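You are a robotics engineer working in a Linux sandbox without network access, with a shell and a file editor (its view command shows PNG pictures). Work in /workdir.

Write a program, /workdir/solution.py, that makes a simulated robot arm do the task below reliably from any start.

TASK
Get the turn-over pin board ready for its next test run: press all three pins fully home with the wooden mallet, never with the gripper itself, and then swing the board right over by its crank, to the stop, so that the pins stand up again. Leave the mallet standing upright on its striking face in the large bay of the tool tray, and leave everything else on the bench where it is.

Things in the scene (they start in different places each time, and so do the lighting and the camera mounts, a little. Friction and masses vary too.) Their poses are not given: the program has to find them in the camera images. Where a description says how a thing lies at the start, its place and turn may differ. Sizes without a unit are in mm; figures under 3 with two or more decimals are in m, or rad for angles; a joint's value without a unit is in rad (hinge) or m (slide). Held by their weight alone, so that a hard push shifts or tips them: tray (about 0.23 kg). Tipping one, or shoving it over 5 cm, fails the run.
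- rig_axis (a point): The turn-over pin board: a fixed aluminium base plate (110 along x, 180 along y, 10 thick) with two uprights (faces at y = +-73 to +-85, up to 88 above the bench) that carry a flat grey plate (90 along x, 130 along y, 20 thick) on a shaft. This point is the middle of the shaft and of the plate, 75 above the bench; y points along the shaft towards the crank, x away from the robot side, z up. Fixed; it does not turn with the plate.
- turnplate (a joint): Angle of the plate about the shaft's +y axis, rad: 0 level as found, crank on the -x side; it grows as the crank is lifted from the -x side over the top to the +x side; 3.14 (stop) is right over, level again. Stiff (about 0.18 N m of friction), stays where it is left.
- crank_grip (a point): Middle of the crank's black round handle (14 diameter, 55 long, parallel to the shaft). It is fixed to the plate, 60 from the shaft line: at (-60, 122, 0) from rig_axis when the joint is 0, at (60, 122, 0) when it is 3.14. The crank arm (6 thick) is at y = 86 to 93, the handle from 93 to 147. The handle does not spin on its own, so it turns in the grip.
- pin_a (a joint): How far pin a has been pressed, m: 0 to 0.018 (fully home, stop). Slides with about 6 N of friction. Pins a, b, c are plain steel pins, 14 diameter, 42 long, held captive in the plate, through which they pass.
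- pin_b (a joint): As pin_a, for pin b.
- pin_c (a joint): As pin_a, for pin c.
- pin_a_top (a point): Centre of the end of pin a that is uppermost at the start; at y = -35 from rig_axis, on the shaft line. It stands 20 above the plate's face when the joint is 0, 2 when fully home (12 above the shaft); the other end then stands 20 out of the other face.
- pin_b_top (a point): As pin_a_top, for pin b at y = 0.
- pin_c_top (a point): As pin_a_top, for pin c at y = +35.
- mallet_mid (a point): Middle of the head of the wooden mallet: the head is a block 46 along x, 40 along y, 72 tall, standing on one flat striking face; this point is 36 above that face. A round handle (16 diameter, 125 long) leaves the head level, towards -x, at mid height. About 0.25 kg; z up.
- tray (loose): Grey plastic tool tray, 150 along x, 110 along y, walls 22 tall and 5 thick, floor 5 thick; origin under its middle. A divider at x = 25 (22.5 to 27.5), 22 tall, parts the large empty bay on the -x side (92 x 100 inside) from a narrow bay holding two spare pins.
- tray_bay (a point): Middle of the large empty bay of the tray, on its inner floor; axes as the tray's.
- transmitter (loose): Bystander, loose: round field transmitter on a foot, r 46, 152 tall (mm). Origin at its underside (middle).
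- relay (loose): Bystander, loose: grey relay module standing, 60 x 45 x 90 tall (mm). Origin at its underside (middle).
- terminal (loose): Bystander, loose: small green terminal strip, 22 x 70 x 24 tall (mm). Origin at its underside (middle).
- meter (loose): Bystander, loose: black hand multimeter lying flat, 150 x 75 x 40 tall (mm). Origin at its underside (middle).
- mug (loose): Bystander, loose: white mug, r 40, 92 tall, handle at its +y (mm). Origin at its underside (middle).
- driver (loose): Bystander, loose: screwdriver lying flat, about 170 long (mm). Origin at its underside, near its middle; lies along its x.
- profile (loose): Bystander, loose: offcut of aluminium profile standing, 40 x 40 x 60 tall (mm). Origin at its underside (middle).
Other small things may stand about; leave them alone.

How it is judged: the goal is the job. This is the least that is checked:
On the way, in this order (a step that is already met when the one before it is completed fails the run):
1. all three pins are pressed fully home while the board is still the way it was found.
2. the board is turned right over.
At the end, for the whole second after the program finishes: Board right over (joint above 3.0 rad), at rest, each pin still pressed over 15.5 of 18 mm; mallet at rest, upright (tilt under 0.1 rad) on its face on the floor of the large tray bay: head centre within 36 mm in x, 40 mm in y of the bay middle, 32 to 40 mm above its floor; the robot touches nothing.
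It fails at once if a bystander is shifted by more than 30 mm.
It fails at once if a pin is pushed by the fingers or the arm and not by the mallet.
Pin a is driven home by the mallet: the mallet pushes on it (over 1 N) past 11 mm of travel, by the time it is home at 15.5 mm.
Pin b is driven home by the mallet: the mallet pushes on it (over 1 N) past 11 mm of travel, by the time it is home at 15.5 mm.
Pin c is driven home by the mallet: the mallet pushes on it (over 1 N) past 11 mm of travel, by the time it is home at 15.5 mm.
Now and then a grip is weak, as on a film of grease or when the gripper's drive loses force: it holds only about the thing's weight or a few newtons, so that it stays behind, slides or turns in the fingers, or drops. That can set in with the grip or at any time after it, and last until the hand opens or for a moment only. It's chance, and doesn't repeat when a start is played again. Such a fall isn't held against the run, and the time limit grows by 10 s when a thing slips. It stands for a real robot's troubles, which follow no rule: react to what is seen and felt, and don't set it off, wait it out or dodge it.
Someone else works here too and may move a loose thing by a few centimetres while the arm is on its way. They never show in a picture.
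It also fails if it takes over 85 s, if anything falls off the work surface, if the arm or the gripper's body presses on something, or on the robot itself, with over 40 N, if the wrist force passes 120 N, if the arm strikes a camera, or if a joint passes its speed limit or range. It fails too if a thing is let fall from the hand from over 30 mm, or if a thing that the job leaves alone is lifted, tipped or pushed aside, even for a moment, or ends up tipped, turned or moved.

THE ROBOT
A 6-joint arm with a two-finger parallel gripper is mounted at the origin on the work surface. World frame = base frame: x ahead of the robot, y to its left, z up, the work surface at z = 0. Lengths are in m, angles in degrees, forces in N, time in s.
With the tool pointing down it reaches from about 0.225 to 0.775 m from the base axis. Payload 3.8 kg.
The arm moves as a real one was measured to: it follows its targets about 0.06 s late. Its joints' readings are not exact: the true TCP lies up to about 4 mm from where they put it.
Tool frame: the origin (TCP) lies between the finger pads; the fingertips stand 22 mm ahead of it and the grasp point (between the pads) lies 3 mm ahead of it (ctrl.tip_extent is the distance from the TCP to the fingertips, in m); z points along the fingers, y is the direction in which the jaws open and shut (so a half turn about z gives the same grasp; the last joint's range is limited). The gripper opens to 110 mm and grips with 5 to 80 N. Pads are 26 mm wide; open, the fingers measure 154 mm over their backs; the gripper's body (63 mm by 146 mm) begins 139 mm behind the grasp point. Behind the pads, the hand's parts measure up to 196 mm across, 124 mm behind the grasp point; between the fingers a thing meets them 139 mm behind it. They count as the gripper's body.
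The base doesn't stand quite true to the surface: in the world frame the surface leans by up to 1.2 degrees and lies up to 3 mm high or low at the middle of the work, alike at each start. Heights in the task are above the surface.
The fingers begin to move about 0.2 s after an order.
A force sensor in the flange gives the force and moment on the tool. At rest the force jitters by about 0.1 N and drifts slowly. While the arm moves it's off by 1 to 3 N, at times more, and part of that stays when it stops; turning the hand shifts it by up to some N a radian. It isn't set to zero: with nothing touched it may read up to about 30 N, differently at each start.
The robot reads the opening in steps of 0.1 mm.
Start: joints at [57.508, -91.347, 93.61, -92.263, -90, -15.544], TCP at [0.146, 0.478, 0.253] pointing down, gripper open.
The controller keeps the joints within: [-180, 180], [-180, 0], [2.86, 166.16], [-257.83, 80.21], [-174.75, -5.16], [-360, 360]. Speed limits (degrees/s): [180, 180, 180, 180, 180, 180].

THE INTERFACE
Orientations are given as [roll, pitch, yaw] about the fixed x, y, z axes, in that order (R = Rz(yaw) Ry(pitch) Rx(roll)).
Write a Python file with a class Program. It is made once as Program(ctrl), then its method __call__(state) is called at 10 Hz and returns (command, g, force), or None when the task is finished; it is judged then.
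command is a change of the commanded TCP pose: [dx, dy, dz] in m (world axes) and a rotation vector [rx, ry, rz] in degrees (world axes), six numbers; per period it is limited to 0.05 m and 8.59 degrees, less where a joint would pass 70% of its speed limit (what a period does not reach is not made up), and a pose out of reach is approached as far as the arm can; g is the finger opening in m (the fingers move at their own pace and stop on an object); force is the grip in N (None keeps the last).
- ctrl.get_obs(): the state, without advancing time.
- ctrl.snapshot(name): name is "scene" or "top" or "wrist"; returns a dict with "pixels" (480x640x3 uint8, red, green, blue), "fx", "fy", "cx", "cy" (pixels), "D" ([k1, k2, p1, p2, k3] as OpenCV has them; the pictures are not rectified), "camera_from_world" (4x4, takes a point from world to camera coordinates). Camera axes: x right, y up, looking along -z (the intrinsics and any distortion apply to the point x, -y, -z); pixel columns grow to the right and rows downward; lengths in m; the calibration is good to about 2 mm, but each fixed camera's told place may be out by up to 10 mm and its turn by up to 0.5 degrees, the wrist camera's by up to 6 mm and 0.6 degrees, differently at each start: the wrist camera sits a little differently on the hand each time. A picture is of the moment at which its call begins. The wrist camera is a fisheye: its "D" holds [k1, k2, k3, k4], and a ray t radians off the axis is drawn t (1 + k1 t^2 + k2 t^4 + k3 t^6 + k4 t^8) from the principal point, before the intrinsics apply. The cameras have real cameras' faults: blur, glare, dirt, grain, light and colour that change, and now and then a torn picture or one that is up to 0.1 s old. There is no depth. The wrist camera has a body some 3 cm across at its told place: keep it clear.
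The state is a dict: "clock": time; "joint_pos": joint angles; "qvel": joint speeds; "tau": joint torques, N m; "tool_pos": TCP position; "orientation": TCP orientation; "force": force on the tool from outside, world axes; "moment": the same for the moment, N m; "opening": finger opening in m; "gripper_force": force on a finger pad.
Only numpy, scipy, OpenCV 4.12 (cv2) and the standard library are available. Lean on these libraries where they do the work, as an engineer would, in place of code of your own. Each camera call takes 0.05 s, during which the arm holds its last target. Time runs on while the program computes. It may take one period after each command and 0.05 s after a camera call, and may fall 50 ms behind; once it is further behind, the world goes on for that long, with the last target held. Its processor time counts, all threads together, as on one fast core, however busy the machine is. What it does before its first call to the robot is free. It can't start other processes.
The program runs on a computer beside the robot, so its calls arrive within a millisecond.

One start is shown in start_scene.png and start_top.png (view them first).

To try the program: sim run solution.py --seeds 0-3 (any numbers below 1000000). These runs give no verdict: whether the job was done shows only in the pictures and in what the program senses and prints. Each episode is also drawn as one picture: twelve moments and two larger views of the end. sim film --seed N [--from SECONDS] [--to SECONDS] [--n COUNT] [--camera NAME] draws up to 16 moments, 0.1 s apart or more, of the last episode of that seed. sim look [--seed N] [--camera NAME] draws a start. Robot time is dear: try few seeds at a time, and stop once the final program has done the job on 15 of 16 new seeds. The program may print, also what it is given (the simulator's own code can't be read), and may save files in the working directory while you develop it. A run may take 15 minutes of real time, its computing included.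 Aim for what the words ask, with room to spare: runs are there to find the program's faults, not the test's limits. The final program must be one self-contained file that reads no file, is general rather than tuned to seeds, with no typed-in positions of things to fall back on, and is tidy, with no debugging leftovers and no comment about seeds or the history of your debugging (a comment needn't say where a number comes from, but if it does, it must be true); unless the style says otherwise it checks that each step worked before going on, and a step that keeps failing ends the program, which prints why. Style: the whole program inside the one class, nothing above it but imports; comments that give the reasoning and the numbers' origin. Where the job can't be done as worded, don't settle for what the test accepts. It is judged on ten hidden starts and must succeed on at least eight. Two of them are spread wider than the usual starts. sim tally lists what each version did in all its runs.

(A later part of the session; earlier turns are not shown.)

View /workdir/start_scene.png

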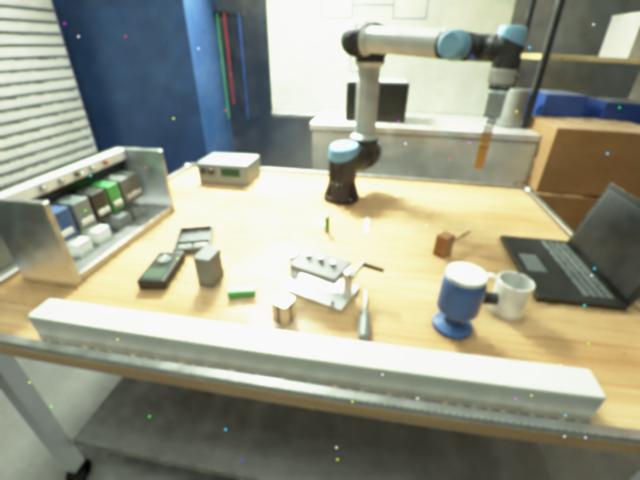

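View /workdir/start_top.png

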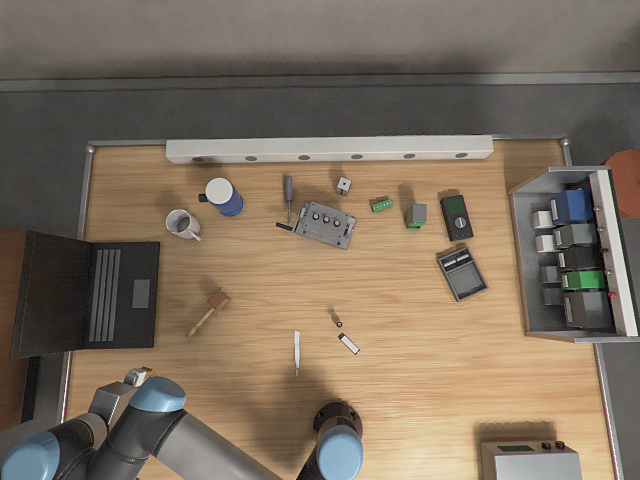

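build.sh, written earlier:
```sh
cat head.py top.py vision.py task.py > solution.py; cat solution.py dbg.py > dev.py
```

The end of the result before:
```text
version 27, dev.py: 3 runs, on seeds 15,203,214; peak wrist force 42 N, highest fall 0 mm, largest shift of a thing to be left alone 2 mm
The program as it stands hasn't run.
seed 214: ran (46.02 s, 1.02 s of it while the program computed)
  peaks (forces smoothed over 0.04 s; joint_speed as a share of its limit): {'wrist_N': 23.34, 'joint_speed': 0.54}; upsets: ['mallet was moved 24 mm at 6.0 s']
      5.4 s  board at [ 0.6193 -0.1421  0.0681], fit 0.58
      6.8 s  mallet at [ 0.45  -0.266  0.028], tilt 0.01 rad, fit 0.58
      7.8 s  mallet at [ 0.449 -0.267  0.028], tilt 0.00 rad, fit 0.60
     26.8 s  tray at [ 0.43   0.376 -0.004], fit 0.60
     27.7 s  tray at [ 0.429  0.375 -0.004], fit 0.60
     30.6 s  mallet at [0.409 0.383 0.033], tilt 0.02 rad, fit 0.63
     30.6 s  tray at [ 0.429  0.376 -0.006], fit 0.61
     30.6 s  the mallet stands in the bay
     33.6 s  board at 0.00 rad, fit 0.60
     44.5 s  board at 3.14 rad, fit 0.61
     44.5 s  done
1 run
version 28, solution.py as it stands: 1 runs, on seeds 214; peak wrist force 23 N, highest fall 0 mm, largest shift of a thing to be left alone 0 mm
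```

```bash
cd /workdir && sh build.sh; wc -l solution.py; cat task.py; sim tally | tail -12
```

```text
1016 solution.py
    # ------------------------------------------------------------------ motion

    def tool(self):
        return self.pose(self.state["tool_pos"], *np.radians(self.state["orientation"])[::-1])

    def send(self, goal):
        """Command one period's motion to the goal."""
        turn = Rotation.from_matrix(goal[:3, :3] @ self.target[:3, :3].T).as_rotvec(degrees=True)
        command = [*(goal[:3, 3] - self.target[:3, 3]), *turn]
        self.target = goal
        yield command, self.opening, self.grip_force
        if self.held is not None and self.state["opening"] < 0.6 * self.held_width:
            raise self.Dropped
        if self.watch_grip and self.grip_is_weak():
            raise self.Slipped

    def grip_is_weak(self):
        return self.state["gripper_force"] < 0.7 * self.grip_force

    def wait(self, periods):
        for _ in range(periods):
            yield from self.send(self.target)

    def move(self, goal, speed=0.4, settle=True, stop=None):
        """Move smoothly to a tool pose. Returns False if `stop()` came true on the way."""
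        start = self.target
        a, b = start[:3, 3], goal[:3, 3]
        # Sweeping round the base keeps to the ring in which the work lies.
        polar = [np.array([np.hypot(*p[:2]), np.arctan2(p[1], p[0]), p[2]]) for p in (a, b)]
        sweep = polar[1][1] - polar[0][1]
        turn = self.wrap(self.yaw_of(goal) - self.yaw_of(start))
        last_joint = np.radians(self.state["joint_pos"][5]) + sweep - turn
        if abs(last_joint) > np.radians(330):
            turn += 2 * np.pi * np.sign(last_joint)
        lean = Rotation.from_matrix(start[:3, :3].T @ (self.pose(yaw=-turn) @ goal)[:3, :3]).as_rotvec()
        # Rates stay under the controller's caps (86 deg/s for the tool, 126 for a joint).
        length = np.linalg.norm((polar[1] - polar[0]) * (1, max(polar[0][0], polar[1][0]), 1))
        cruise = max(length / speed, np.hypot(turn, np.linalg.norm(lean)) / 1.4,
                     abs(sweep - turn) / 1.9, abs(sweep) / 1.2)
        # With the mallet, a long sweep bows inwards, over the open bench instead of the bystanders.
        bow = 0 if self.held is None else np.clip((polar[0][0] + polar[1][0]) / 2 - 0.45, 0, 0.2 * abs(sweep))
        ramp = np.ones(int(np.clip(np.ceil(speed / 0.1), 1, 4)))
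        shares = np.convolve(np.ones(max(1, int(np.ceil(cruise / self.DT)))), ramp)
        for t in np.cumsum(shares) / shares.sum():
            radius, bearing, z = polar[0] + t * (polar[1] - polar[0]) - (bow * np.sin(np.pi * t), 0, 0)
            step = self.pose(yaw=t * turn) @ start @ self.nudge([0, 0, 0, *(t * lean)])
            step[:3, 3] = radius * np.cos(bearing), radius * np.sin(bearing), z
            yield from self.send(step)
            if stop and stop():
                return False
        if settle:
            yield from self.wait(2)
            # What the controller clipped is not made up, so carry on from where the arm really is.
            miss = np.linalg.inv(goal) @ self.tool()
            if np.linalg.norm(miss[:3, 3]) > 0.002 or np.trace(miss[:3, :3]) < 2.9997:
                yield from self.wait(2)
                self.target = self.tool()
                yield from self.move(goal, min(speed, 0.15), settle=False, stop=stop)
                yield from self.wait(2)
        return True

    def shifted(self, dz):
        return self.pose((0, 0, dz)) @ self.target

    def rise_to(self, z, speed=0.25):
        if z > self.target[2, 3] + 0.001:
            yield from self.move(self.shifted(z - self.target[2, 3]), speed, settle=False)

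    def rise_and_open(self):
        """Take the fingers out of the wrist camera's way, once they are above everything."""
        yield from self.rise_to(self.TRAVEL)
        self.opening = 0.11

    def travel(self, goal, height):
        """Go up to a safe height, across, and down to the goal."""
        yield from self.rise_to(height)
        over = self.pose((0, 0, max(height - goal[2, 3], 0))) @ goal
        yield from self.move(over, 0.4 if self.held is None else 0.3, settle=goal[2, 3] >= height)
        if goal[2, 3] < height:
            yield from self.move(goal, 0.2)

    def pushed(self, limit):
        """A test for an upward push of `limit` newtons more than is felt now."""
        zero = self.state["force"][2]
        return lambda: self.state["force"][2] - zero > limit

    def set_fingers(self, opening, force=None):
        """Order the fingers and wait until they have stopped."""
        self.opening, self.grip_force = opening, force or self.grip_force
        yield from self.wait(3)
        for _ in range(12):
            before = self.state["opening"]
            yield from self.wait(1)
            if abs(self.state["opening"] - before) < 0.001:
                break

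    def look(self, camera="wrist"):
        return self.make_view([self.ctrl.snapshot(camera) for _ in range(3)], self.tool(), self.state["opening"])

    def upright(self, place, height, yaw):
        """A level pose `height` above the bench, whose plane is taken from the rig's."""
        normal, foot = self.rig[:3, 2], self.apply(self.rig, (0, 0, -0.075))
        z = foot[2] - normal[:2] @ (np.asarray(place[:2]) - foot[:2]) / normal[2]
        return self.pose((*place[:2], z + height), yaw)

    def resting(self, near, height, pitch=0.0, roll=0.0):
        """The `rest` pose for a search: unturned, at its height over the bench there."""
        return self.pose((0, 0, self.upright(near[:3, 3], height, 0)[2, 3]), 0, pitch, roll)

    # ------------------------------------------------------------------ finding things

    def survey(self):
        """Find the three things roughly, and what else stands about, in the top camera."""
        view = self.look("top")
        facing = np.radians(np.arange(-78, 79, 3))  # rig and tray have their x away from the robot
        self.rig = self.scan(view, self.board_model, self.pose((0, 0, 0.075)), facing)[0][1]
        self.tray = self.scan(view, self.tray_model, np.eye(4), facing)[0][1]
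        self.mallet_guesses = [placed for _, placed in self.scan(
            view, self.mallet_model, self.pose((0, 0, 0.036)), np.radians(np.arange(0, 360, 3)))]
        self.stood = self.mallet_guesses[0]
        self.toppled_from = self.stood[:2, 3]
        # Distance to the nearest thing that is grey or darker than a shadow, on a 5 mm grid.
        plan = self.plan(view, view.image, (0, -0.8, 0.03), (200, 320), 0.005)
        bench = (self.greyness(plan) < 0.35) & (plan[..., 0] > np.median(plan[..., 0]) - 0.7)
        self.clutter = cv2.distanceTransform(bench.astype(np.uint8), cv2.DIST_L2, 5) * 0.005

    def scan(self, view, model, rest, yaws):
        """Search all of the bench that the arm can work on."""
        return self.search(view, model, rest, (0.49, 0), np.array([0.29, 0.56]), yaws, 0.003, count=3)

    def room(self, points):
        """Least free distance around a row of points (or around each of several rows)."""
        cells = np.clip(((points[..., :2] + (0, 0.8)) / 0.005).astype(int), 0, (199, 319))
        return self.clutter[cells[..., 0], cells[..., 1]].min(-1)

    def measure_rig(self):
        """Look at the board twice, a quarter turn apart, which also calibrates the wrist camera."""
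        first = self.yaw_of(self.rig) - np.pi / 2
        towards = np.sign(self.wrap(self.yaw_of(self.mallet_guesses[0]) - first)) or 1
        views, fits = [], []
        for quarter in range(4):
            yaw = first + towards * quarter * np.pi / 2
            yield from self.travel(self.pose((*self.rig[:2, 3], self.TRAVEL), yaw) @ self.down, self.TRAVEL)
            view = self.look()
            placed, quality = self.locate(view, self.board_model, self.pose((0, 0, 0.075)), self.rig, 0.035, 9)
            if quality > self.GOOD_FIT:
                views.append(view)
                fits.append(placed)
            if len(views) == 2:
                self.rig, quality = self.refine(
                    views, self.board_model, fits[0], (0.005, 0.005, 0.005, 0.015, 0.015, 0.05), apart=fits)
                self.tray = self.upright(self.tray[:3, 3], 0, self.yaw_of(self.tray))
                self.log(f"board at {self.rig[:3, 3].round(4)}, fit {quality:.2f}")
                return
        raise self.Failed("the board is not recognised from close by")

    def over_rig(self, placed):
        x, y, _ = self.apply(np.linalg.inv(self.rig), placed[:3, 3])
        return abs(x) < 0.06 and abs(y) < 0.09

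    def wrong_colour(self, view, placed):
        """0 if a mallet's head there is clearly redder than the bench, 1 if it is not at all."""
        inside = list(itertools.product((-0.015, 0, 0.015), (-0.012, 0, 0.012), (-0.025, 0, 0.025)))
        pixels = self.project(view, view.camera @ placed, inside).astype(np.float32)
        head = cv2.remap(view.image, pixels[None], None, cv2.INTER_LINEAR)[..., 1]
        excess = np.median(head) - np.median(view.image[:250:4, ::4, 1])  # 0.12 or more in trials
        return np.clip((0.1 - excess) / 0.08, 0, 1)

    def see_mallet(self, guess, reach=0.06, turn=30):
        """Look for the mallet near a guess, standing or fallen; returns the fit's quality, 0 if unseen."""
        view = self.look()
        # Height of the head's middle, pitch and roll: standing or on its side; failing that,
        # resting on the handle's tip or propped up by it. Near the rig, also on its plate or pins.
        plain = [(0.036, 0, 0), (0.02, 0, np.pi / 2)]
        leaning = [(0.04, -0.22, 0), (0.04, 0.2, 0), (0.023, 0.15, np.pi / 2), (0.026, 0.35, np.pi / 2)]
        if np.linalg.norm((guess - self.rig)[:2, 3]) < reach + 0.08:
            plain += [(0.121, 0, 0), (0.141, 0, 0), (0.107, 0, np.pi / 2)]
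            leaning += [(0.125, pitch, roll) for pitch in (0, -0.22) for roll in (-0.2, 0, 0.2)]
        if not self.held_width:  # never gripped yet, so it still stands as it started
            plain, leaning = plain[:1], []
        placed, quality = guess, 0.0
        for rests, handicap in ((plain, 0), (leaning, 0.08)):  # a leaning pose has to fit clearly better
            to_beat = quality + handicap
            for rest in rests:
                fit, score = self.locate(view, self.mallet_model, self.resting(guess, *rest), guess, reach, turn, 0.002)
                score -= 0.15 * self.wrong_colour(view, fit)
                if score > max(quality, to_beat) and self.over_rig(fit) == (rest[0] > 0.08):
                    placed, quality = fit, score
            if quality > self.SURE_FIT:
                break
            guess, reach, turn = placed, 0.025, 12
        self.log(f"mallet at {placed[:3, 3].round(3)}, tilt {np.arccos(placed[2, 2]):.2f} rad, fit {quality:.2f}")
        if quality < self.GOOD_FIT:
            return 0.0
        self.mallet = placed
        return quality

    def find_mallet(self):
        """Go over each likely place until the wrist camera sees the mallet there."""
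        yield from self.rise_and_open()
        for _ in range(2):
            for guess in self.mallet_guesses:
                height = self.TRAVEL + 0.05 * self.dropped  # a fallen mallet may have bounced away
                yield from self.travel(self.pose((*guess[:2, 3], height), self.yaw_of(guess)) @ self.down, height)
                if (not self.dropped and self.see_mallet(guess)) or self.see_mallet(guess, 0.13, 180):
                    self.dropped = False
                    return
            yield from self.travel(self.parked, self.TRAVEL)
            view, yaws = self.look("top"), np.radians(np.arange(0, 360, 3))
            found = [pair for rest in (self.pose((0, 0, 0.036)), self.pose((0, 0, 0.02), roll=np.pi / 2))
                     for pair in self.scan(view, self.mallet_model, rest, yaws)]
            self.mallet_guesses = [placed for _, placed in sorted(found, key=lambda pair: -pair[0])[:3]]
        raise self.Failed("the mallet is not found")

    def see_tray(self, mallet, rise):
        """Look for the tray past the mallet at the given pose, its height known to `rise`; True if seen."""
        view = self.look()
        for solid in self.mallet_model.solids:
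            self.hide(view, mallet, list(itertools.product(*solid.T)))
        rest = self.pose((0, 0, self.tray[2, 3]))
        placed, quality = self.locate(view, self.tray_model, rest, self.tray, 0.06, 24, rise)
        if quality > self.SURE_FIT:
            self.tray = placed
        self.log(f"tray at {placed[:3, 3].round(3)}, fit {quality:.2f}")
        return quality > self.SURE_FIT

    # ------------------------------------------------------------------ holding the mallet

    def holding(self, placed, lift=0.0):
        """The tool pose that puts the held mallet at the given pose, or `lift` above it."""
        return self.pose((0, 0, lift)) @ placed @ np.linalg.inv(self.held)

    def carried(self):
        return self.tool() @ self.held

    def pick_up(self):
        """Grip the head from above, with the handle under the wrist camera; True if that worked."""
        # The pads sit over the balance point and reach 49 mm down the head: a long way to slide,
        # with the fingertips still 23 mm short of the striking face.
        grip = self.pose((-self.BALANCE, 0, 0.009)) @ self.down
        for _ in range(3):
            before = self.mallet
            self.opening = 0.04 + self.spare
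            yield from self.move(self.pose(before[:3, 3] + (0, 0, 0.08), self.yaw_of(before)) @ grip, 0.2)
            quality = self.see_mallet(before)  # it may have been moved while the arm came
            if not quality:
                return False
            if np.linalg.norm((self.mallet - before)[:2, 3]) < 0.008:
                break
        fallen = self.mallet[2, 2] < 0.7
        if (fallen or self.over_rig(self.mallet)) and quality < self.SURE_FIT:
            return False  # too doubtful a picture to reach into
        if fallen:
            yield from self.stand_up()
            return False
        level = self.pose(self.mallet[:3, 3], self.yaw_of(self.mallet))
        self.toppled_from = level[:2, 3]
        if self.over_rig(level):  # fallen onto the rig: keep the fingertips well above the pins
            grip = self.pose((0, 0, 0.012)) @ grip
        else:
            self.stood = level
        if not (yield from self.take(level if self.mallet[2, 2] > np.cos(0.1) else self.mallet, grip, 0.04)):
            return False
        self.note_hold()
        # Try the grip while a fall would still be harmless.
        yield from self.move(self.holding(level, 0.02), 0.1)
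        self.check_hold()
        return True

    def take(self, placed, grip, width):
        """Go in to a grip on the mallet and close on a part of that width; True if it is held."""
        goal, zero = placed @ grip, self.state["force"].copy()

        def touching():
            return np.linalg.norm(self.state["force"] - zero) > 9

        if (yield from self.move(goal @ self.pose((0, 0, -0.012)), 0.08, settle=False, stop=touching)):
< truncated lines 279-398 >
...> margin) & (self.room(axis[..., 4:, :]) > 0)
                & (radii.min(-1) > 0.2 + margin) & (radii.max(-1) < 0.8 - margin))

    def free_spot(self, yaws, grip, height=0.036, roll=0.0):
        """The nearest pose to put the held mallet in, with room for it and for the hand in a grip."""
        now = self.carried()
        steps = np.array(list(itertools.product(np.arange(-0.5, 0.51, 0.02), repeat=2)))
        spots = now[:2, 3] + steps
        least, best = np.inf, self.upright(self.stood[:2, 3], height, self.yaw_of(self.stood))
        for yaw in yaws:
            turned = self.pose(yaw=yaw, roll=roll)
            handle = spots[:, None] + self.apply(turned, [(-d, 0, 0) for d in np.arange(0, 0.16, 0.02)])[:, :2]
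            free = (self.room(handle) > 0.04) & (self.room(handle[:, :1]) > 0.08) & self.hand_fits(turned @ grip, 0.08, spots)
            cost = np.where(free, np.hypot(*steps.T) + 0.1 * abs(self.wrap(yaw - self.yaw_of(now))), np.inf)
            if cost.min() < least:
                least, best = cost.min(), self.upright(spots[cost.argmin()], height, yaw)
        return best @ self.pose(roll=roll)

    def regrip_on_pins(self):
        """Rest the mallet on the pins below it, and open and close the fingers around it."""
        _, y, z = self.apply(np.linalg.inv(self.rig), self.carried()[:3, 3])
        raised = any(abs(pin - y) < 0.028 for pin in self.pins_left)  # half the head and half a pin
        gap = z - 0.036 - (0.03 if raised else 0.012)
        if gap > 0.002:
            yield from self.move(self.shifted(-gap), 0.06, settle=False, stop=self.pushed(12))
        elif not self.grip_is_weak():  # a stroke that did not take: ease off before opening
            yield from self.move(self.shifted(0.002), 0.06, settle=False)
        self.opening = 0.048  # the fingers stay close enough to keep it from falling sideways
        yield from self.wait(3)
        yield from self.set_fingers(0)
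        yield from self.wait(2)

    def put_aside(self):
        """Stand a slipping mallet down at once, on the nearest safe place, to be gripped afresh."""
        self.watch_grip = False
        now = self.carried()
        x, y, _ = self.apply(np.linalg.inv(self.rig), now[:3, 3])
        if abs(x) < 0.008 and abs(y) < 0.055 and self.held_seen is not None:
            yield from self.regrip_on_pins()
            self.has_slipped()
        if now[2, 2] < 0.7:  # still on its side: lay it back where it was
            place = self.mallet
        else:
            places = [self.stood, self.free_spot([self.yaw_of(now)], np.linalg.inv(self.held))]
            if not self.pins_left:
                places.append(self.bay(self.handle_turn()))
            place = min(places, key=lambda p: np.linalg.norm((p - now)[:2, 3]))
        if np.linalg.norm((now - place)[:2, 3]) > 0.025:
            yield from self.travel(self.holding(place, 0.05), self.CARRY)
        elif now[2, 3] > place[2, 3] + 0.06:
            yield from self.move(self.holding(place, 0.05), 0.25)
        for _ in range(3):
            self.has_slipped()  # how far down the fingers it hangs by now
            if (yield from self.set_down(place)):
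                return
        raise self.Failed("the slipping mallet cannot be set down")

    def after_drop(self):
        self.log("the mallet has dropped")
        self.mallet, self.held, self.watch_grip = self.carried(), None, False
        self.mallet_guesses, self.toppled_from, self.dropped = [self.mallet], self.mallet[:2, 3], True
        # The shut fingertips may rest on it: opening them there would topple it.
        yield from self.rise_to(max(self.target[2, 3] + 0.02, self.TRAVEL))

    # ------------------------------------------------------------------ pins and tray

    def press_pins(self):
        """Press each pin with the head until its stop is felt."""
        # The handle lies along the shaft, away from the crank, so the fingers stand to either side
        # of the row of pins, and the head overhangs only towards pins that are already down.
        def over(y, height):
            point = self.apply(self.rig, (0, y + self.BALANCE, height + 0.036))
            return self.holding(self.pose(point, self.yaw_of(self.rig) + np.pi / 2))

        clear, home = 0.043, 0.012  # heights over the shaft: 13 mm above a raised pin, and a pin home
        yield from self.travel(over(self.pins_left[0], clear), self.CARRY)
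        self.check_hold()
        for y in list(self.pins_left):
            yield from self.move(over(y, clear), 0.15)
            at_stop = self.pushed(self.PIN_HOME)
            free = yield from self.move(over(y, home + 0.005), 0.025, settle=False, stop=at_stop)
            if free:
                free = yield from self.move(over(y, home - 0.011), 0.01, settle=False, stop=at_stop)
            short = self.state["tool_pos"][2] - over(y, home)[2, 3]
            if free:  # the head is sliding up between the fingers
                raise self.Slipped
            if short < 0.011:  # a pin stuck at the top would end the stroke 18 mm early
                self.pins_left.remove(y)
            self.log(f"pin at y = {y * 1000:+.0f} mm: stop felt {short * 1000:+.1f} mm from the expected height")
            yield from self.move(over(y, clear), 0.1)
            if self.has_slipped() or y in self.pins_left:
                raise self.Slipped
            self.held = self.held @ self.pose((0, 0, -short))  # touch tells the face's height best

    def bay(self, turn=0.0):
        """The mallet's pose in the middle of the large bay."""
        return self.pose(self.apply(self.tray, (-0.024, 0, 0.041)), self.yaw_of(self.tray) + turn)

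    def handle_turn(self):
        """The handle goes over the near wall, towards the robot, unless something stands there."""
        return max(np.radians([0, 30, -30, 60, -60]),
                   key=lambda turn: min(self.room(self.apply(self.bay(turn), [(-0.13, 0, 0), (-0.15, 0, 0)])), 0.03))

    def stow(self):
        """Stand the mallet in the large bay."""
        turn, height = self.handle_turn(), self.CARRY
        for lift in (0.16, 0.04, 0.04, 0.12, 0.04, 0.04):
            # Look from high up and again from low down, since the tray may be moved meanwhile;
            # a little beyond the bay's middle, the mallet hides less of the tray.
            yield from self.travel(self.holding(self.bay(turn) @ self.pose((0.012, 0, 0)), lift), height)
            height, before = 0, self.tray
            # From low down too little of the tray shows to tell its height.
            seen = self.see_tray(self.carried(), rise=0.006 if lift > 0.1 else 0)
            if lift < 0.1 and seen and np.linalg.norm((self.tray - before)[:2, 3]) < 0.01:
                self.has_slipped()  # if so, it is set down as it hangs now
                if (yield from self.set_down(self.bay(turn))):
                    return
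        raise self.Failed("the mallet cannot be lowered into the tray")

    def stowed(self):
        """Whether the mallet, just seen, stands upright and well inside the bay."""
        if np.linalg.norm((self.mallet - self.bay())[:2, 3]) > 0.06 or self.mallet[2, 2] < np.cos(0.08):
            return False
        self.see_tray(self.mallet, rise=0.002)
        x, y, z = self.apply(np.linalg.inv(self.bay()), self.mallet[:3, 3])
        return max(abs(x), abs(y)) < 0.018 and abs(z) < 0.011

    def do_mallet_work(self):
        """Press the pins and stow the mallet, going back to picking it up whenever that goes wrong."""
        for _ in range(8):
            # Having just let go from above, the hand is already where it can see the mallet.
            over_it = self.mallet is not None and not self.dropped and self.target[2, 2] < -0.95
            if not (over_it and self.see_mallet(self.mallet)):
                yield from self.find_mallet()
            if not self.pins_left and self.stowed():
                self.log("the mallet stands in the bay")
                return
            try:
                try:
                    if (yield from self.pick_up()):
                        if self.pins_left:
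                            yield from self.press_pins()
                        yield from self.stow()
                except self.Slipped:
                    self.log("the grip on the mallet is failing; taking a new one")
                    yield from self.put_aside()
            except self.Dropped:
                yield from self.after_drop()
        raise self.Failed("the mallet could not be gripped, kept in the hand and stood in the tray in eight tries")

    # ------------------------------------------------------------------ the crank

    def board_angle(self, yaw):
        """Look at the board from above and fit the plate's angle."""
        yield from self.rise_and_open()
        point = self.apply(self.rig, (0, 0.02, 0))
        yield from self.travel(self.pose((*point[:2], self.TRAVEL), yaw) @ self.down, self.TRAVEL)
        for _ in range(3):
            view = self.look()
            tries = [self.rig @ self.pose(pitch=angle) for angle in np.linspace(0, np.pi, 91)]
            placed, quality = self.best_fit(view, self.pressed_model, tries, (0.001, 0.002, 0.001, 0.003, 0.1, 0.005), keep=6)
            turned = np.linalg.inv(self.rig) @ placed
            angle = self.wrap(np.arctan2(turned[0, 2], turned[0, 0]) - np.pi / 2) + np.pi / 2
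            self.log(f"board at {angle:.2f} rad, fit {quality:.2f}")
            if quality > self.GOOD_FIT:
                return angle
        raise self.Failed("the board's angle cannot be seen")

    def crank(self, angle, yaw):
        """Grip the handle from above and lead it along its arc; True if the stop is felt."""
        across = self.rig[:3, 0]
        start = angle
        give = 0.0  # how far the hand has yielded along the jaws' line

        def at(angle, back=0.0, below=0.0):
            # The fingers thicken by about 20 degrees, so the hand leans that much towards the
            # shaft at both ends of the arc: it then overhangs nothing that stands beside the rig.
            lean = self.nudge([0, 0, 0, *(0.35 * np.cos(angle) * self.rig[:3, 1])])
            tool = lean @ self.pose(yaw=yaw) @ self.down
            tool[:3, 3] = self.apply(self.rig, (give - 0.06 * np.cos(angle), 0.122, 0.06 * np.sin(angle) - below))
            # The handle (radius 7 mm) rolls down the pads as it is lifted and back up as it is
            # lowered, so the hand starts 5 mm deep and gives way by that much.
            return tool @ self.pose((0, 0, 0.005 - 0.008 * (np.sin(angle) - np.sin(start)) - back))

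        self.opening = 0.036
        yield from self.move(at(angle, back=0.125), 0.25, settle=False)
        yield from self.move(at(angle, back=0.04), 0.2)
        if not (yield from self.move(at(angle), 0.07, stop=self.pushed(10))):
            return False
        zero = self.state["force"].copy()

        def felt():
            return self.state["force"] - zero

        def yielded(weight):
            push = felt() @ across
            return weight * np.clip(0.00004 * (push - np.clip(push, -3, 3)), -0.0007, 0.0007)

        def lost():
            return self.grip_is_weak() or not 0.009 < self.state["opening"] < 0.02 or np.linalg.norm(felt()) > 50

        # A light grip, as the handle has to turn between the pads.
        yield from self.set_fingers(0, 15)
        for _ in range(3):
            give += yielded(1)
            yield from self.send(at(angle))
        for now in np.linspace(angle, np.pi, int(abs(np.pi - angle) / 0.075) + 2)[1:]:
            # Near the ends of the arc a push along the jaws' line is a misfit, not the load.
            give += yielded(np.cos(now) ** 4)
            yield from self.send(at(now))
            if lost():
                self.log("the grip on the crank is failing; taking a new one")
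                return False
        # The handle rolls a little on the pads, so go on down until the stop pushes back.
        for depth in np.arange(0.001, 0.016, 0.001):
            give += yielded(1)
            yield from self.send(at(np.pi, below=depth))
            if felt()[2] > 14:
                return True
        return False

    def turn_board(self):
        """Crank until the camera shows the board right over, with its pins standing up."""
        # The jaws close across the shaft; of the two yaws that allow it, take the nearer.
        yaw = min((self.yaw_of(self.rig) + side * np.pi / 2 for side in (1, -1)),
                  key=lambda y: abs(self.wrap(y - self.yaw_of(self.target))))
        angle = yield from self.board_angle(yaw)
        for _ in range(4):
            at_stop = yield from self.crank(angle, yaw)
            # Open only just enough to let go: the fingers' backs would sweep a neighbour aside.
            yield from self.set_fingers(0.021)
            yield from self.back_off()
            angle = yield from self.board_angle(yaw)
            if angle > (3.05 if at_stop else 3.1):
                return
        raise self.Failed("the board does not come right over")

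    def run(self):
        self.target = self.parked = self.tool()
        self.survey()
        yield from self.measure_rig()
        yield from self.do_mallet_work()
        yield from self.turn_board()
        self.log("done")
version 17, devdrop.py: 1 runs, on seeds 5; peak wrist force 60 N, highest fall 55 mm, largest shift of a thing to be left alone 67 mm
version 18, devdrop.py: 1 runs, on seeds 1; peak wrist force 16 N, highest fall 115 mm, largest shift of a thing to be left alone 0 mm
version 19, devdrop.py: 1 runs, on seeds 9; peak wrist force 120 N, highest fall 41 mm, largest shift of a thing to be left alone 4 mm
version 20, devdrop.py: 1 runs, on seeds 6; peak wrist force 27 N, highest fall 0 mm, largest shift of a thing to be left alone 0 mm
version 21, devdrop.py: 1 runs, on seeds 9; peak wrist force 116 N, highest fall 41 mm, largest shift of a thing to be left alone 0 mm
version 22, devdrop.py: 1 runs, on seeds 9; peak wrist force 110 N, highest fall 47 mm, largest shift of a thing to be left alone 0 mm
version 23, devdrop.py: 1 runs, on seeds 2; peak wrist force 19 N, highest fall 0 mm, largest shift of a thing to be left alone 0 mm
version 24, solution.py: 8 runs, on seeds 100-107; peak wrist force 42 N, highest fall 0 mm, largest shift of a thing to be left alone 0 mm
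version 25, solution.py: 16 runs, on seeds 200-215; peak wrist force 42 N, highest fall 0 mm, largest shift of a thing to be left alone 21 mm
version 26, old.py: 1 runs, on seeds 214; peak wrist force 24 N, highest fall 0 mm, largest shift of a thing to be left alone 0 mm
version 27, dev.py: 3 runs, on seeds 15,203,214; peak wrist force 42 N, highest fall 0 mm, largest shift of a thing to be left alone 2 mm
version 28, solution.py as it stands: 1 runs, on seeds 214; peak wrist force 23 N, highest fall 0 mm, largest shift of a thing to be left alone 0 mm
```

```bash
cd /workdir && sim run solution.py --seeds 15 | tail -22; sim tally | tail -1
```

```text
seed 15: ran (44.51 s, 0.81 s of it while the program computed)
  peaks (forces smoothed over 0.04 s; joint_speed as a share of its limit): {'wrist_N': 23.08, 'joint_speed': 0.6}
  printed:
      4.5 s  board at [0.5518 0.1109 0.0765], fit 0.58
      6.2 s  mallet at [0.397 0.356 0.037], tilt 0.01 rad, fit 0.57
      7.1 s  mallet at [0.397 0.356 0.039], tilt 0.01 rad, fit 0.57
     15.2 s  pin at y = +35 mm: stop felt -3.4 mm from the expected height
     18.5 s  pin at y = +0 mm: stop felt -0.6 mm from the expected height
     21.8 s  pin at y = -35 mm: stop felt -0.6 mm from the expected height
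     25.0 s  tray at [ 0.417 -0.284 -0.002], fit 0.72
     26.1 s  tray at [ 0.416 -0.284 -0.002], fit 0.68
     29.4 s  mallet at [ 0.393 -0.294  0.038], tilt 0.01 rad, fit 0.60
     29.4 s  tray at [ 0.416 -0.284 -0.002], fit 0.69
     29.4 s  the mallet stands in the bay
     32.3 s  board at 0.02 rad, fit 0.65
     43.0 s  board at 3.13 rad, fit 0.65
     43.0 s  done
seed 15 drawn, picture: /workdir/pics/film_87_15.png
1 run
version 28, solution.py as it stands: 2 runs, on seeds 15,214; peak wrist force 23 N, highest fall 0 mm, largest shift of a thing to be left alone 0 mm
```

```bash
cd /workdir && sim run solution.py --seeds 203 | tail -22; sim tally | tail -1; sed -n 275,400p task.py
```

```text
seed 203: ran (47.7 s, 1.0 s of it while the program computed)
  peaks (forces smoothed over 0.04 s; joint_speed as a share of its limit): {'wrist_N': 24.5, 'joint_speed': 0.57}; upsets: ['mallet was moved 23 mm at 7.6 s']
  printed:
      5.6 s  board at [ 0.6613 -0.1761  0.062 ], fit 0.63
      8.1 s  mallet at [0.322 0.313 0.033], tilt 0.01 rad, fit 0.55
      9.1 s  mallet at [0.322 0.313 0.034], tilt 0.00 rad, fit 0.58
     18.5 s  pin at y = +35 mm: stop felt -0.1 mm from the expected height
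     21.7 s  pin at y = +0 mm: stop felt -0.2 mm from the expected height
     25.0 s  pin at y = -35 mm: stop felt -0.2 mm from the expected height
     28.1 s  tray at [ 0.558 -0.394 -0.015], fit 0.68
     29.2 s  tray at [ 0.558 -0.393 -0.015], fit 0.72
     32.6 s  mallet at [ 0.536 -0.384  0.023], tilt 0.02 rad, fit 0.63
     32.6 s  tray at [ 0.557 -0.393 -0.015], fit 0.71
     32.6 s  the mallet stands in the bay
     35.1 s  board at 0.01 rad, fit 0.68
     46.2 s  board at 3.14 rad, fit 0.66
     46.2 s  done
seed 203 drawn, picture: /workdir/pics/film_88_203.png
1 run
version 28, solution.py as it stands: 3 runs, on seeds 15,203,214; peak wrist force 24 N, highest fall 0 mm, largest shift of a thing to be left alone 2 mm
            return np.linalg.norm(self.state["force"] - zero) > 9

        if (yield from self.move(goal @ self.pose((0, 0, -0.012)), 0.08, settle=False, stop=touching)):
            yield from self.move(goal, 0.03, settle=False, stop=touching)
        yield from self.wait(1)
        if touching():  # ease off; if the fingertips only grazed the bench, the grip is still good
            yield from self.move(self.tool() @ self.pose((0, 0, -0.002)), 0.05, settle=False)
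        if np.linalg.norm((self.target - goal)[:3, 3]) < 0.007:
            grip = np.linalg.inv(placed) @ self.target
            yield from self.set_fingers(0, 50)
            if abs(self.state["opening"] - width) < 0.005:
                self.held, self.held_seen, self.held_width = np.linalg.inv(grip), None, width
                self.watch_grip = True
                return True
            yield from self.set_fingers(width + self.spare)
        self.log("the grip on the mallet missed")
        yield from self.back_off()
        self.spare = 0.012  # a finger may have met a neighbour
        return False

    def back_off(self):
        yield from self.move(self.target @ self.pose((0, 0, -0.08)), 0.15)

    def stand_up(self):
        """Stand a mallet that lies on its side on a striking face again."""
        # Its two ends look alike; the one that fell away from where it dropped was the top.
        placed = max((self.mallet, self.mallet @ self.pose(roll=np.pi)),
                     key=lambda p: p[:2, 2] @ (p[:2, 3] - self.toppled_from))
        # The hand comes in at 45 degrees over that end's upper corner, with its fingertips 5 mm
        # clear of the handle, and leans 45 degrees the other way once the head is upright.
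        side = np.sign(placed[2, 1])
        x, z = np.array([0, -side, 1]) / np.sqrt(2), np.array([0, -side, -1]) / np.sqrt(2)
        corner = np.eye(4)
        corner[:3] = np.column_stack([x, np.cross(z, x), z, 0.014 * x - 0.035 * z])

        if self.hand_fits(placed @ corner, 0.06):
            self.log("the mallet lies on its side; standing it up")
            self.opening = 0.046 + self.spare
            yield from self.travel(placed @ corner @ self.pose((0, 0, -0.06)), self.TRAVEL)
            # Seen from this angle, its height shows better than it did from above.
            tries = [self.pose((0, 0, dz)) @ placed for dz in np.linspace(-0.009, 0.009, 7)]
            spread = (0.002, 0.002, 0.001, 0.01, 0.01, 0.01)
            seen, quality = self.best_fit(self.look(), self.mallet_model, tries, spread, keep=3)
            if not (yield from self.take(seen if quality > self.GOOD_FIT else placed, corner, 0.046)):
                return
            spot = self.free_spot(np.arange(8) * np.pi / 4, corner)
        else:
            self.log("the mallet lies on its side in a tight place; moving it into the open")
            # From above, by the handle next to the head, with the fingertips 9 mm over the bench.
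            handle = self.pose(roll=-side * np.pi / 2) @ self.pose((-0.04, 0, 0.011)) @ self.down
            yield from self.set_fingers(0.016 + self.spare)
            yield from self.move(placed @ handle @ self.pose((0, 0, -0.06)), 0.15)
            if not (yield from self.take(placed, handle, 0.016)):
                return
            spot = self.free_spot(np.arange(12) * np.pi / 6, corner, 0.02, side * np.pi / 2)
            self.toppled_from = self.apply(spot, (0, 0, -0.056))[:2]
        yield from self.travel(self.holding(spot, 0.03), self.CARRY)
        if not (yield from self.set_down(spot)):
            raise self.Slipped

    def see_held(self, view, start, xs=(0,), zs=(0,), pitches=(0,), yaws=(0,), spread=None):
        """Fit the held mallet from a grid of offsets; returns its pose in the tool frame and the quality."""
        view.usable[:445] = 1  # the fingers hide none of the head's edges
        tries = [view.tool @ start @ self.pose((x, 0, z), yaw, pitch)
                 for x, z, pitch, yaw in itertools.product(xs, zs, pitches, yaws)]
        placed, quality = self.best_fit(view, self.mallet_model, tries, spread, keep=5)
        return np.linalg.inv(view.tool) @ placed, quality

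    def note_hold(self):
        """See how the mallet sits in a fresh grip: the narrow pads leave it up to 3 degrees askew."""
        self.held_seen, _ = self.see_held(
            self.look(), self.held, xs=(-0.002, 0, 0.002), zs=(-0.004, 0, 0.004),
            yaws=np.linspace(-0.05, 0.05, 9), spread=(0.003, 0.003, 0.003, 0.005, 0.005, 0.02))

    def has_slipped(self):
        """Look whether the mallet has moved in the fingers; if so, take note of how it sits now."""
        if self.held_seen is None:
            return False
        # Between flat pads it slides up or down and turns about the jaws' line.
        view, spread = self.look(), (0.0005, 0.0005, 0.005, 0, 0.03, 0.01)
        seen, quality = self.see_held(view, self.held_seen, yaws=np.linspace(-0.04, 0.04, 7), spread=spread)
        if quality < self.SURE_FIT:
            far, far_quality = self.see_held(view, seen, xs=(-0.004, 0, 0.004), zs=np.arange(-0.044, 0.021, 0.004),
                                             pitches=np.arange(-0.4, 0.21, 0.1), spread=(0.002, *spread[1:]))
            if far_quality > quality + 0.07:
                seen, quality = far, far_quality
        change = np.linalg.inv(self.held_seen) @ seen
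        slipped = np.linalg.norm(change[:3, 3]) > 0.005 or abs(change[0, 2]) > 0.07
        if slipped:
            self.log(f"the mallet has moved {np.linalg.norm(change[:3, 3]) * 1000:.0f} mm in the fingers")
            self.held, self.held_seen = self.held @ change, seen
        return slipped

    def check_hold(self):
        if self.has_slipped():
            raise self.Slipped

    def set_down(self, placed):
        """Lower the mallet until it is felt to stand, and let go. False if it meets something early."""
        if self.carried()[2, 3] > placed[2, 3] + 0.035:
            yield from self.move(self.holding(placed, 0.025), 0.15)
        touch = self.pushed(8)  # its weight and about 5 N more
        for lift, speed in ((0.009, 0.04), (-0.009, 0.014)):
            if self.carried()[2, 3] > placed[2, 3] + lift and not touch():
                yield from self.move(self.holding(placed, lift), speed, settle=False, stop=touch)
        if self.carried()[2, 3] > placed[2, 3] + 0.012:  # the tray's walls stand 17 mm above its floor
            self.log("the mallet met something on its way down")
            yield from self.move(self.shifted(0.02), 0.1)
            return False
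        self.mallet, self.held, self.watch_grip = self.carried(), None, False
        self.mallet_guesses = [self.mallet]
        yield from self.set_fingers(self.state["opening"] + 0.014)
        yield from self.back_off()
        return True

    # ------------------------------------------------------------------ when the grip fails

    def hand_fits(self, tool, margin, shifts=(0, 0)):
        """Whether the hand, at a tool pose moved by each of the shifts, has room and is in easy reach."""
        axis = self.apply(tool, [(0, 0, -d) for d in (0.04, 0.1, 0.16, 0.22, 0.37)])  # ends at the arm's wrist
        axis = np.asarray(shifts)[..., None, :] + axis[:, :2]
        radii = np.linalg.norm(axis, axis=-1)
        return ((self.room(axis[..., :4, :]) > margin) & (self.room(axis[..., 4:, :]) > 0)
                & (radii.min(-1) > 0.2 + margin) & (radii.max(-1) < 0.8 - margin))

    def free_spot(self, yaws, grip, height=0.036, roll=0.0):
```

```bash
cd /workdir && sim film --seed 203 --from 41 --to 45 --n 12 --camera wrist; sim film --seed 203 --from 41 --to 45 --n 12 --camera scene; sim film --seed 203 --from 0 --to 47 --n 4 --camera top; cat cmp.py
```

```text
picture: /workdir/pics/part_58_203.png
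picture: /workdir/pics/part_59_203.png
picture: /workdir/pics/part_60_203.png
import subprocess,cv2,numpy as np,sys,re
txt=''.join(open(f).read() for f in sys.argv[1:]); ims=[]
for s,T in re.findall(r'seed (\d+): ran \(([\d.]+)',txt):
    o=subprocess.run(f'sim film --seed {s} --from 0 --to {float(T)-.1} --n 2 --camera top',shell=True,capture_output=True,text=True).stdout
    a=cv2.imread(o.split()[-1]); w=a.shape[1]//2 if a.shape[0]>=a.shape[1]*.37 else a.shape[1]//3
    A,B=a[:,:w],a[:,w:2*w]; A,B=[cv2.cvtColor(x,cv2.COLOR_BGR2GRAY) for x in (A,B)]
    m=cv2.resize(np.dstack([A,B,B]),(640,480))[130:400,110:560].copy(); cv2.putText(m,s,(2,15),0,.6,(0,255,255),2); ims.append(m)
print(a.shape); ims+=[m*0]*(-len(ims)%4)
cv2.imwrite('m.png',np.vstack([np.hstack(ims[i:i+4]) for i in range(0,len(ims),4)]))
```

View /workdir/pics/part_58_203.png

View /workdir/pics/part_59_203.png

View /workdir/pics/part_60_203.png

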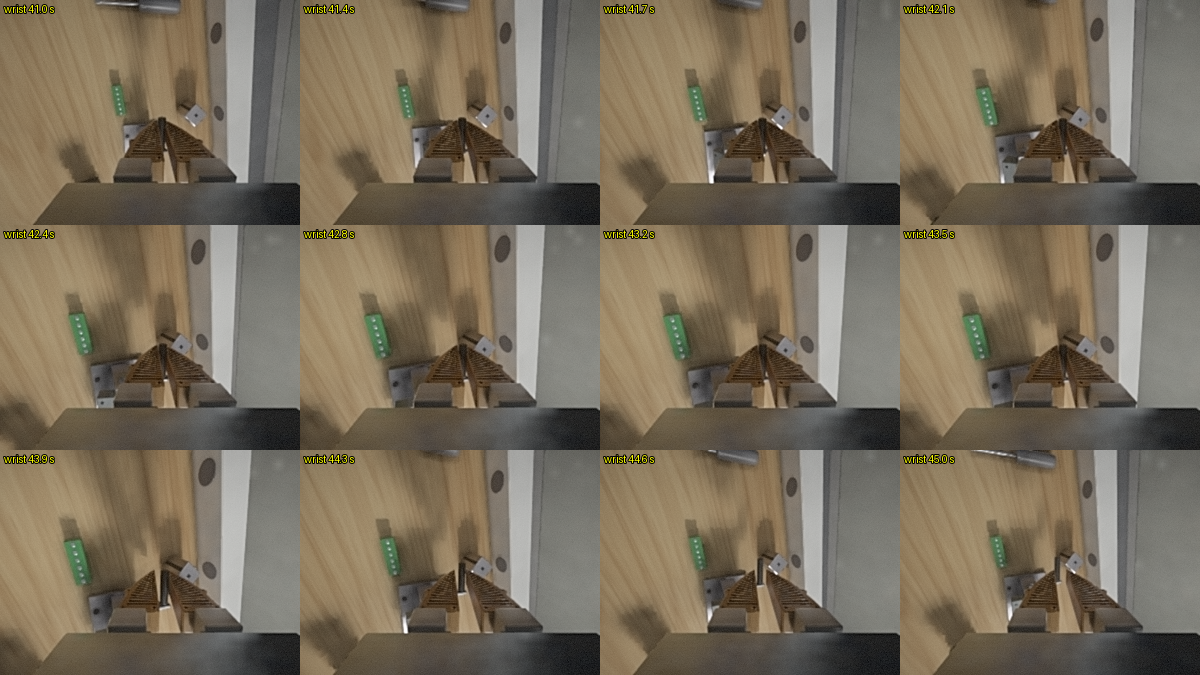

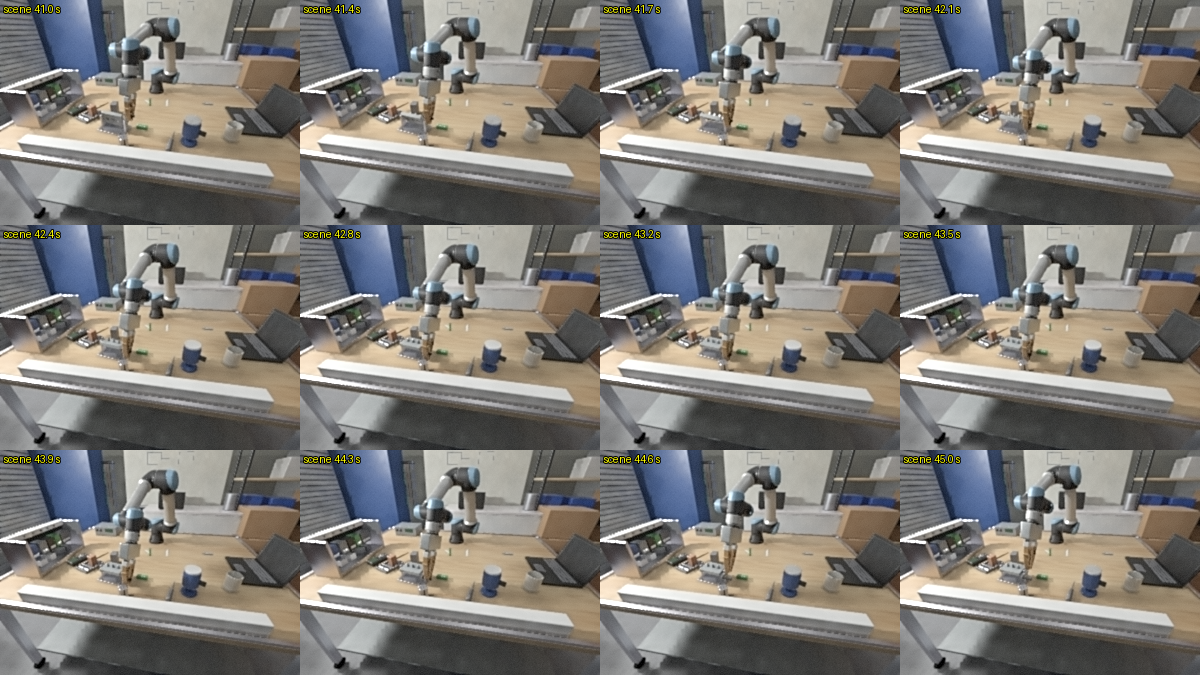

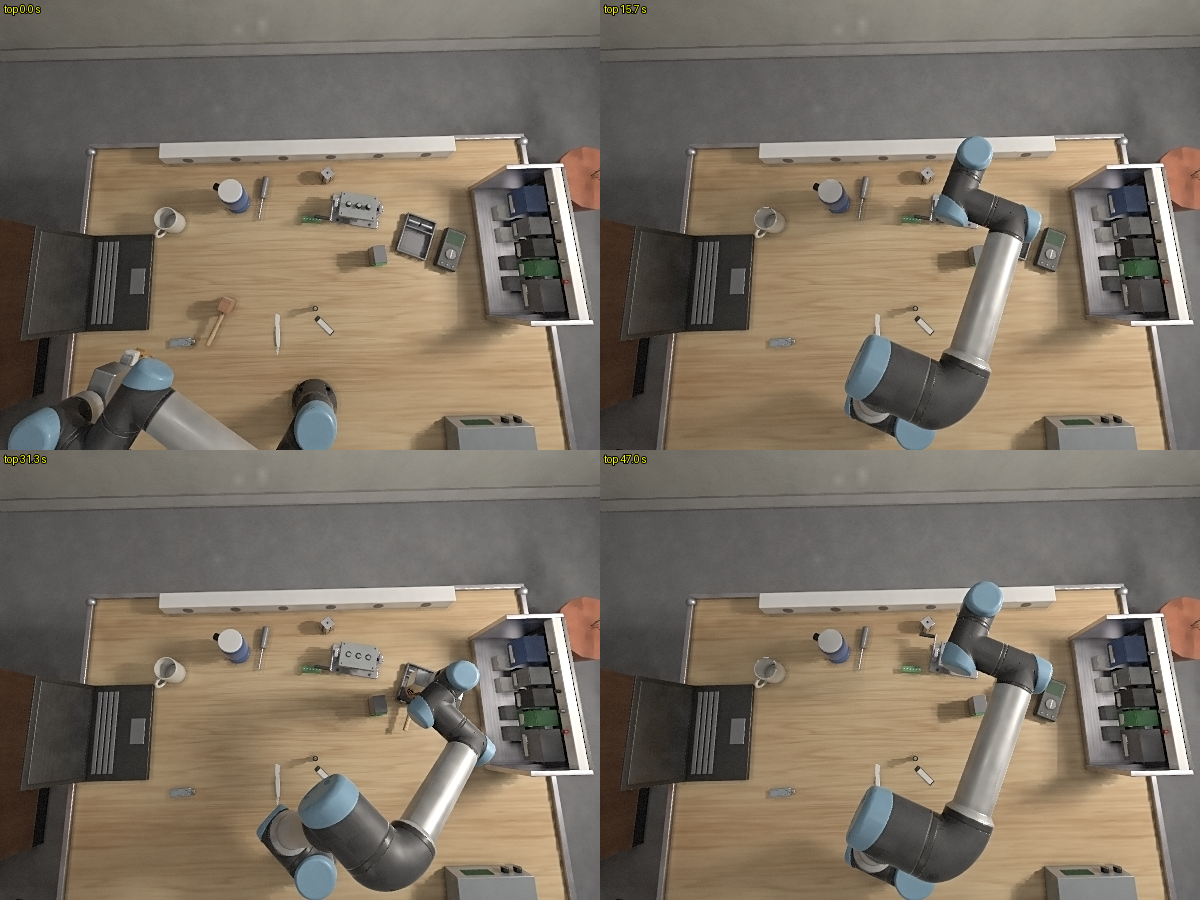

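```bash
cd /workdir && cp task.py task28.py && python3 - <<'E'
s=open('task.py').read()
s=s.replace("""            # lowered, so the hand starts 5 mm deep and gives way by that much.
            return tool @ self.pose((0, 0, 0.005 - 0.008 * (np.sin(angle) - np.sin(start)) - back))""",
"""            # lowered, by about 8 mm, which the hand follows. It stays 13 mm or more from the tips.
            return tool @ self.pose((0, 0, -0.001 - 0.008 * (np.sin(angle) - np.sin(start)) - back))""")
s=s.replace("self.set_fingers(0.021)","self.set_fingers(0.019)")
open('task.py','w').write(s)
E
sh build.sh; sim run solution.py --seeds 203 | tail -8; sim tally | tail -1
```

```text
     32.5 s  mallet at [ 0.535 -0.384  0.021], tilt 0.02 rad, fit 0.64
     32.5 s  tray at [ 0.558 -0.393 -0.015], fit 0.71
     32.5 s  the mallet stands in the bay
     35.0 s  board at 0.01 rad, fit 0.68
     45.8 s  board at 3.13 rad, fit 0.66
     45.8 s  done
seed 203 drawn, picture: /workdir/pics/film_89_203.png
1 run
version 29, solution.py as it stands: 1 runs, on seeds 203; peak wrist force 23 N, highest fall 0 mm, largest shift of a thing to be left alone 0 mm
```

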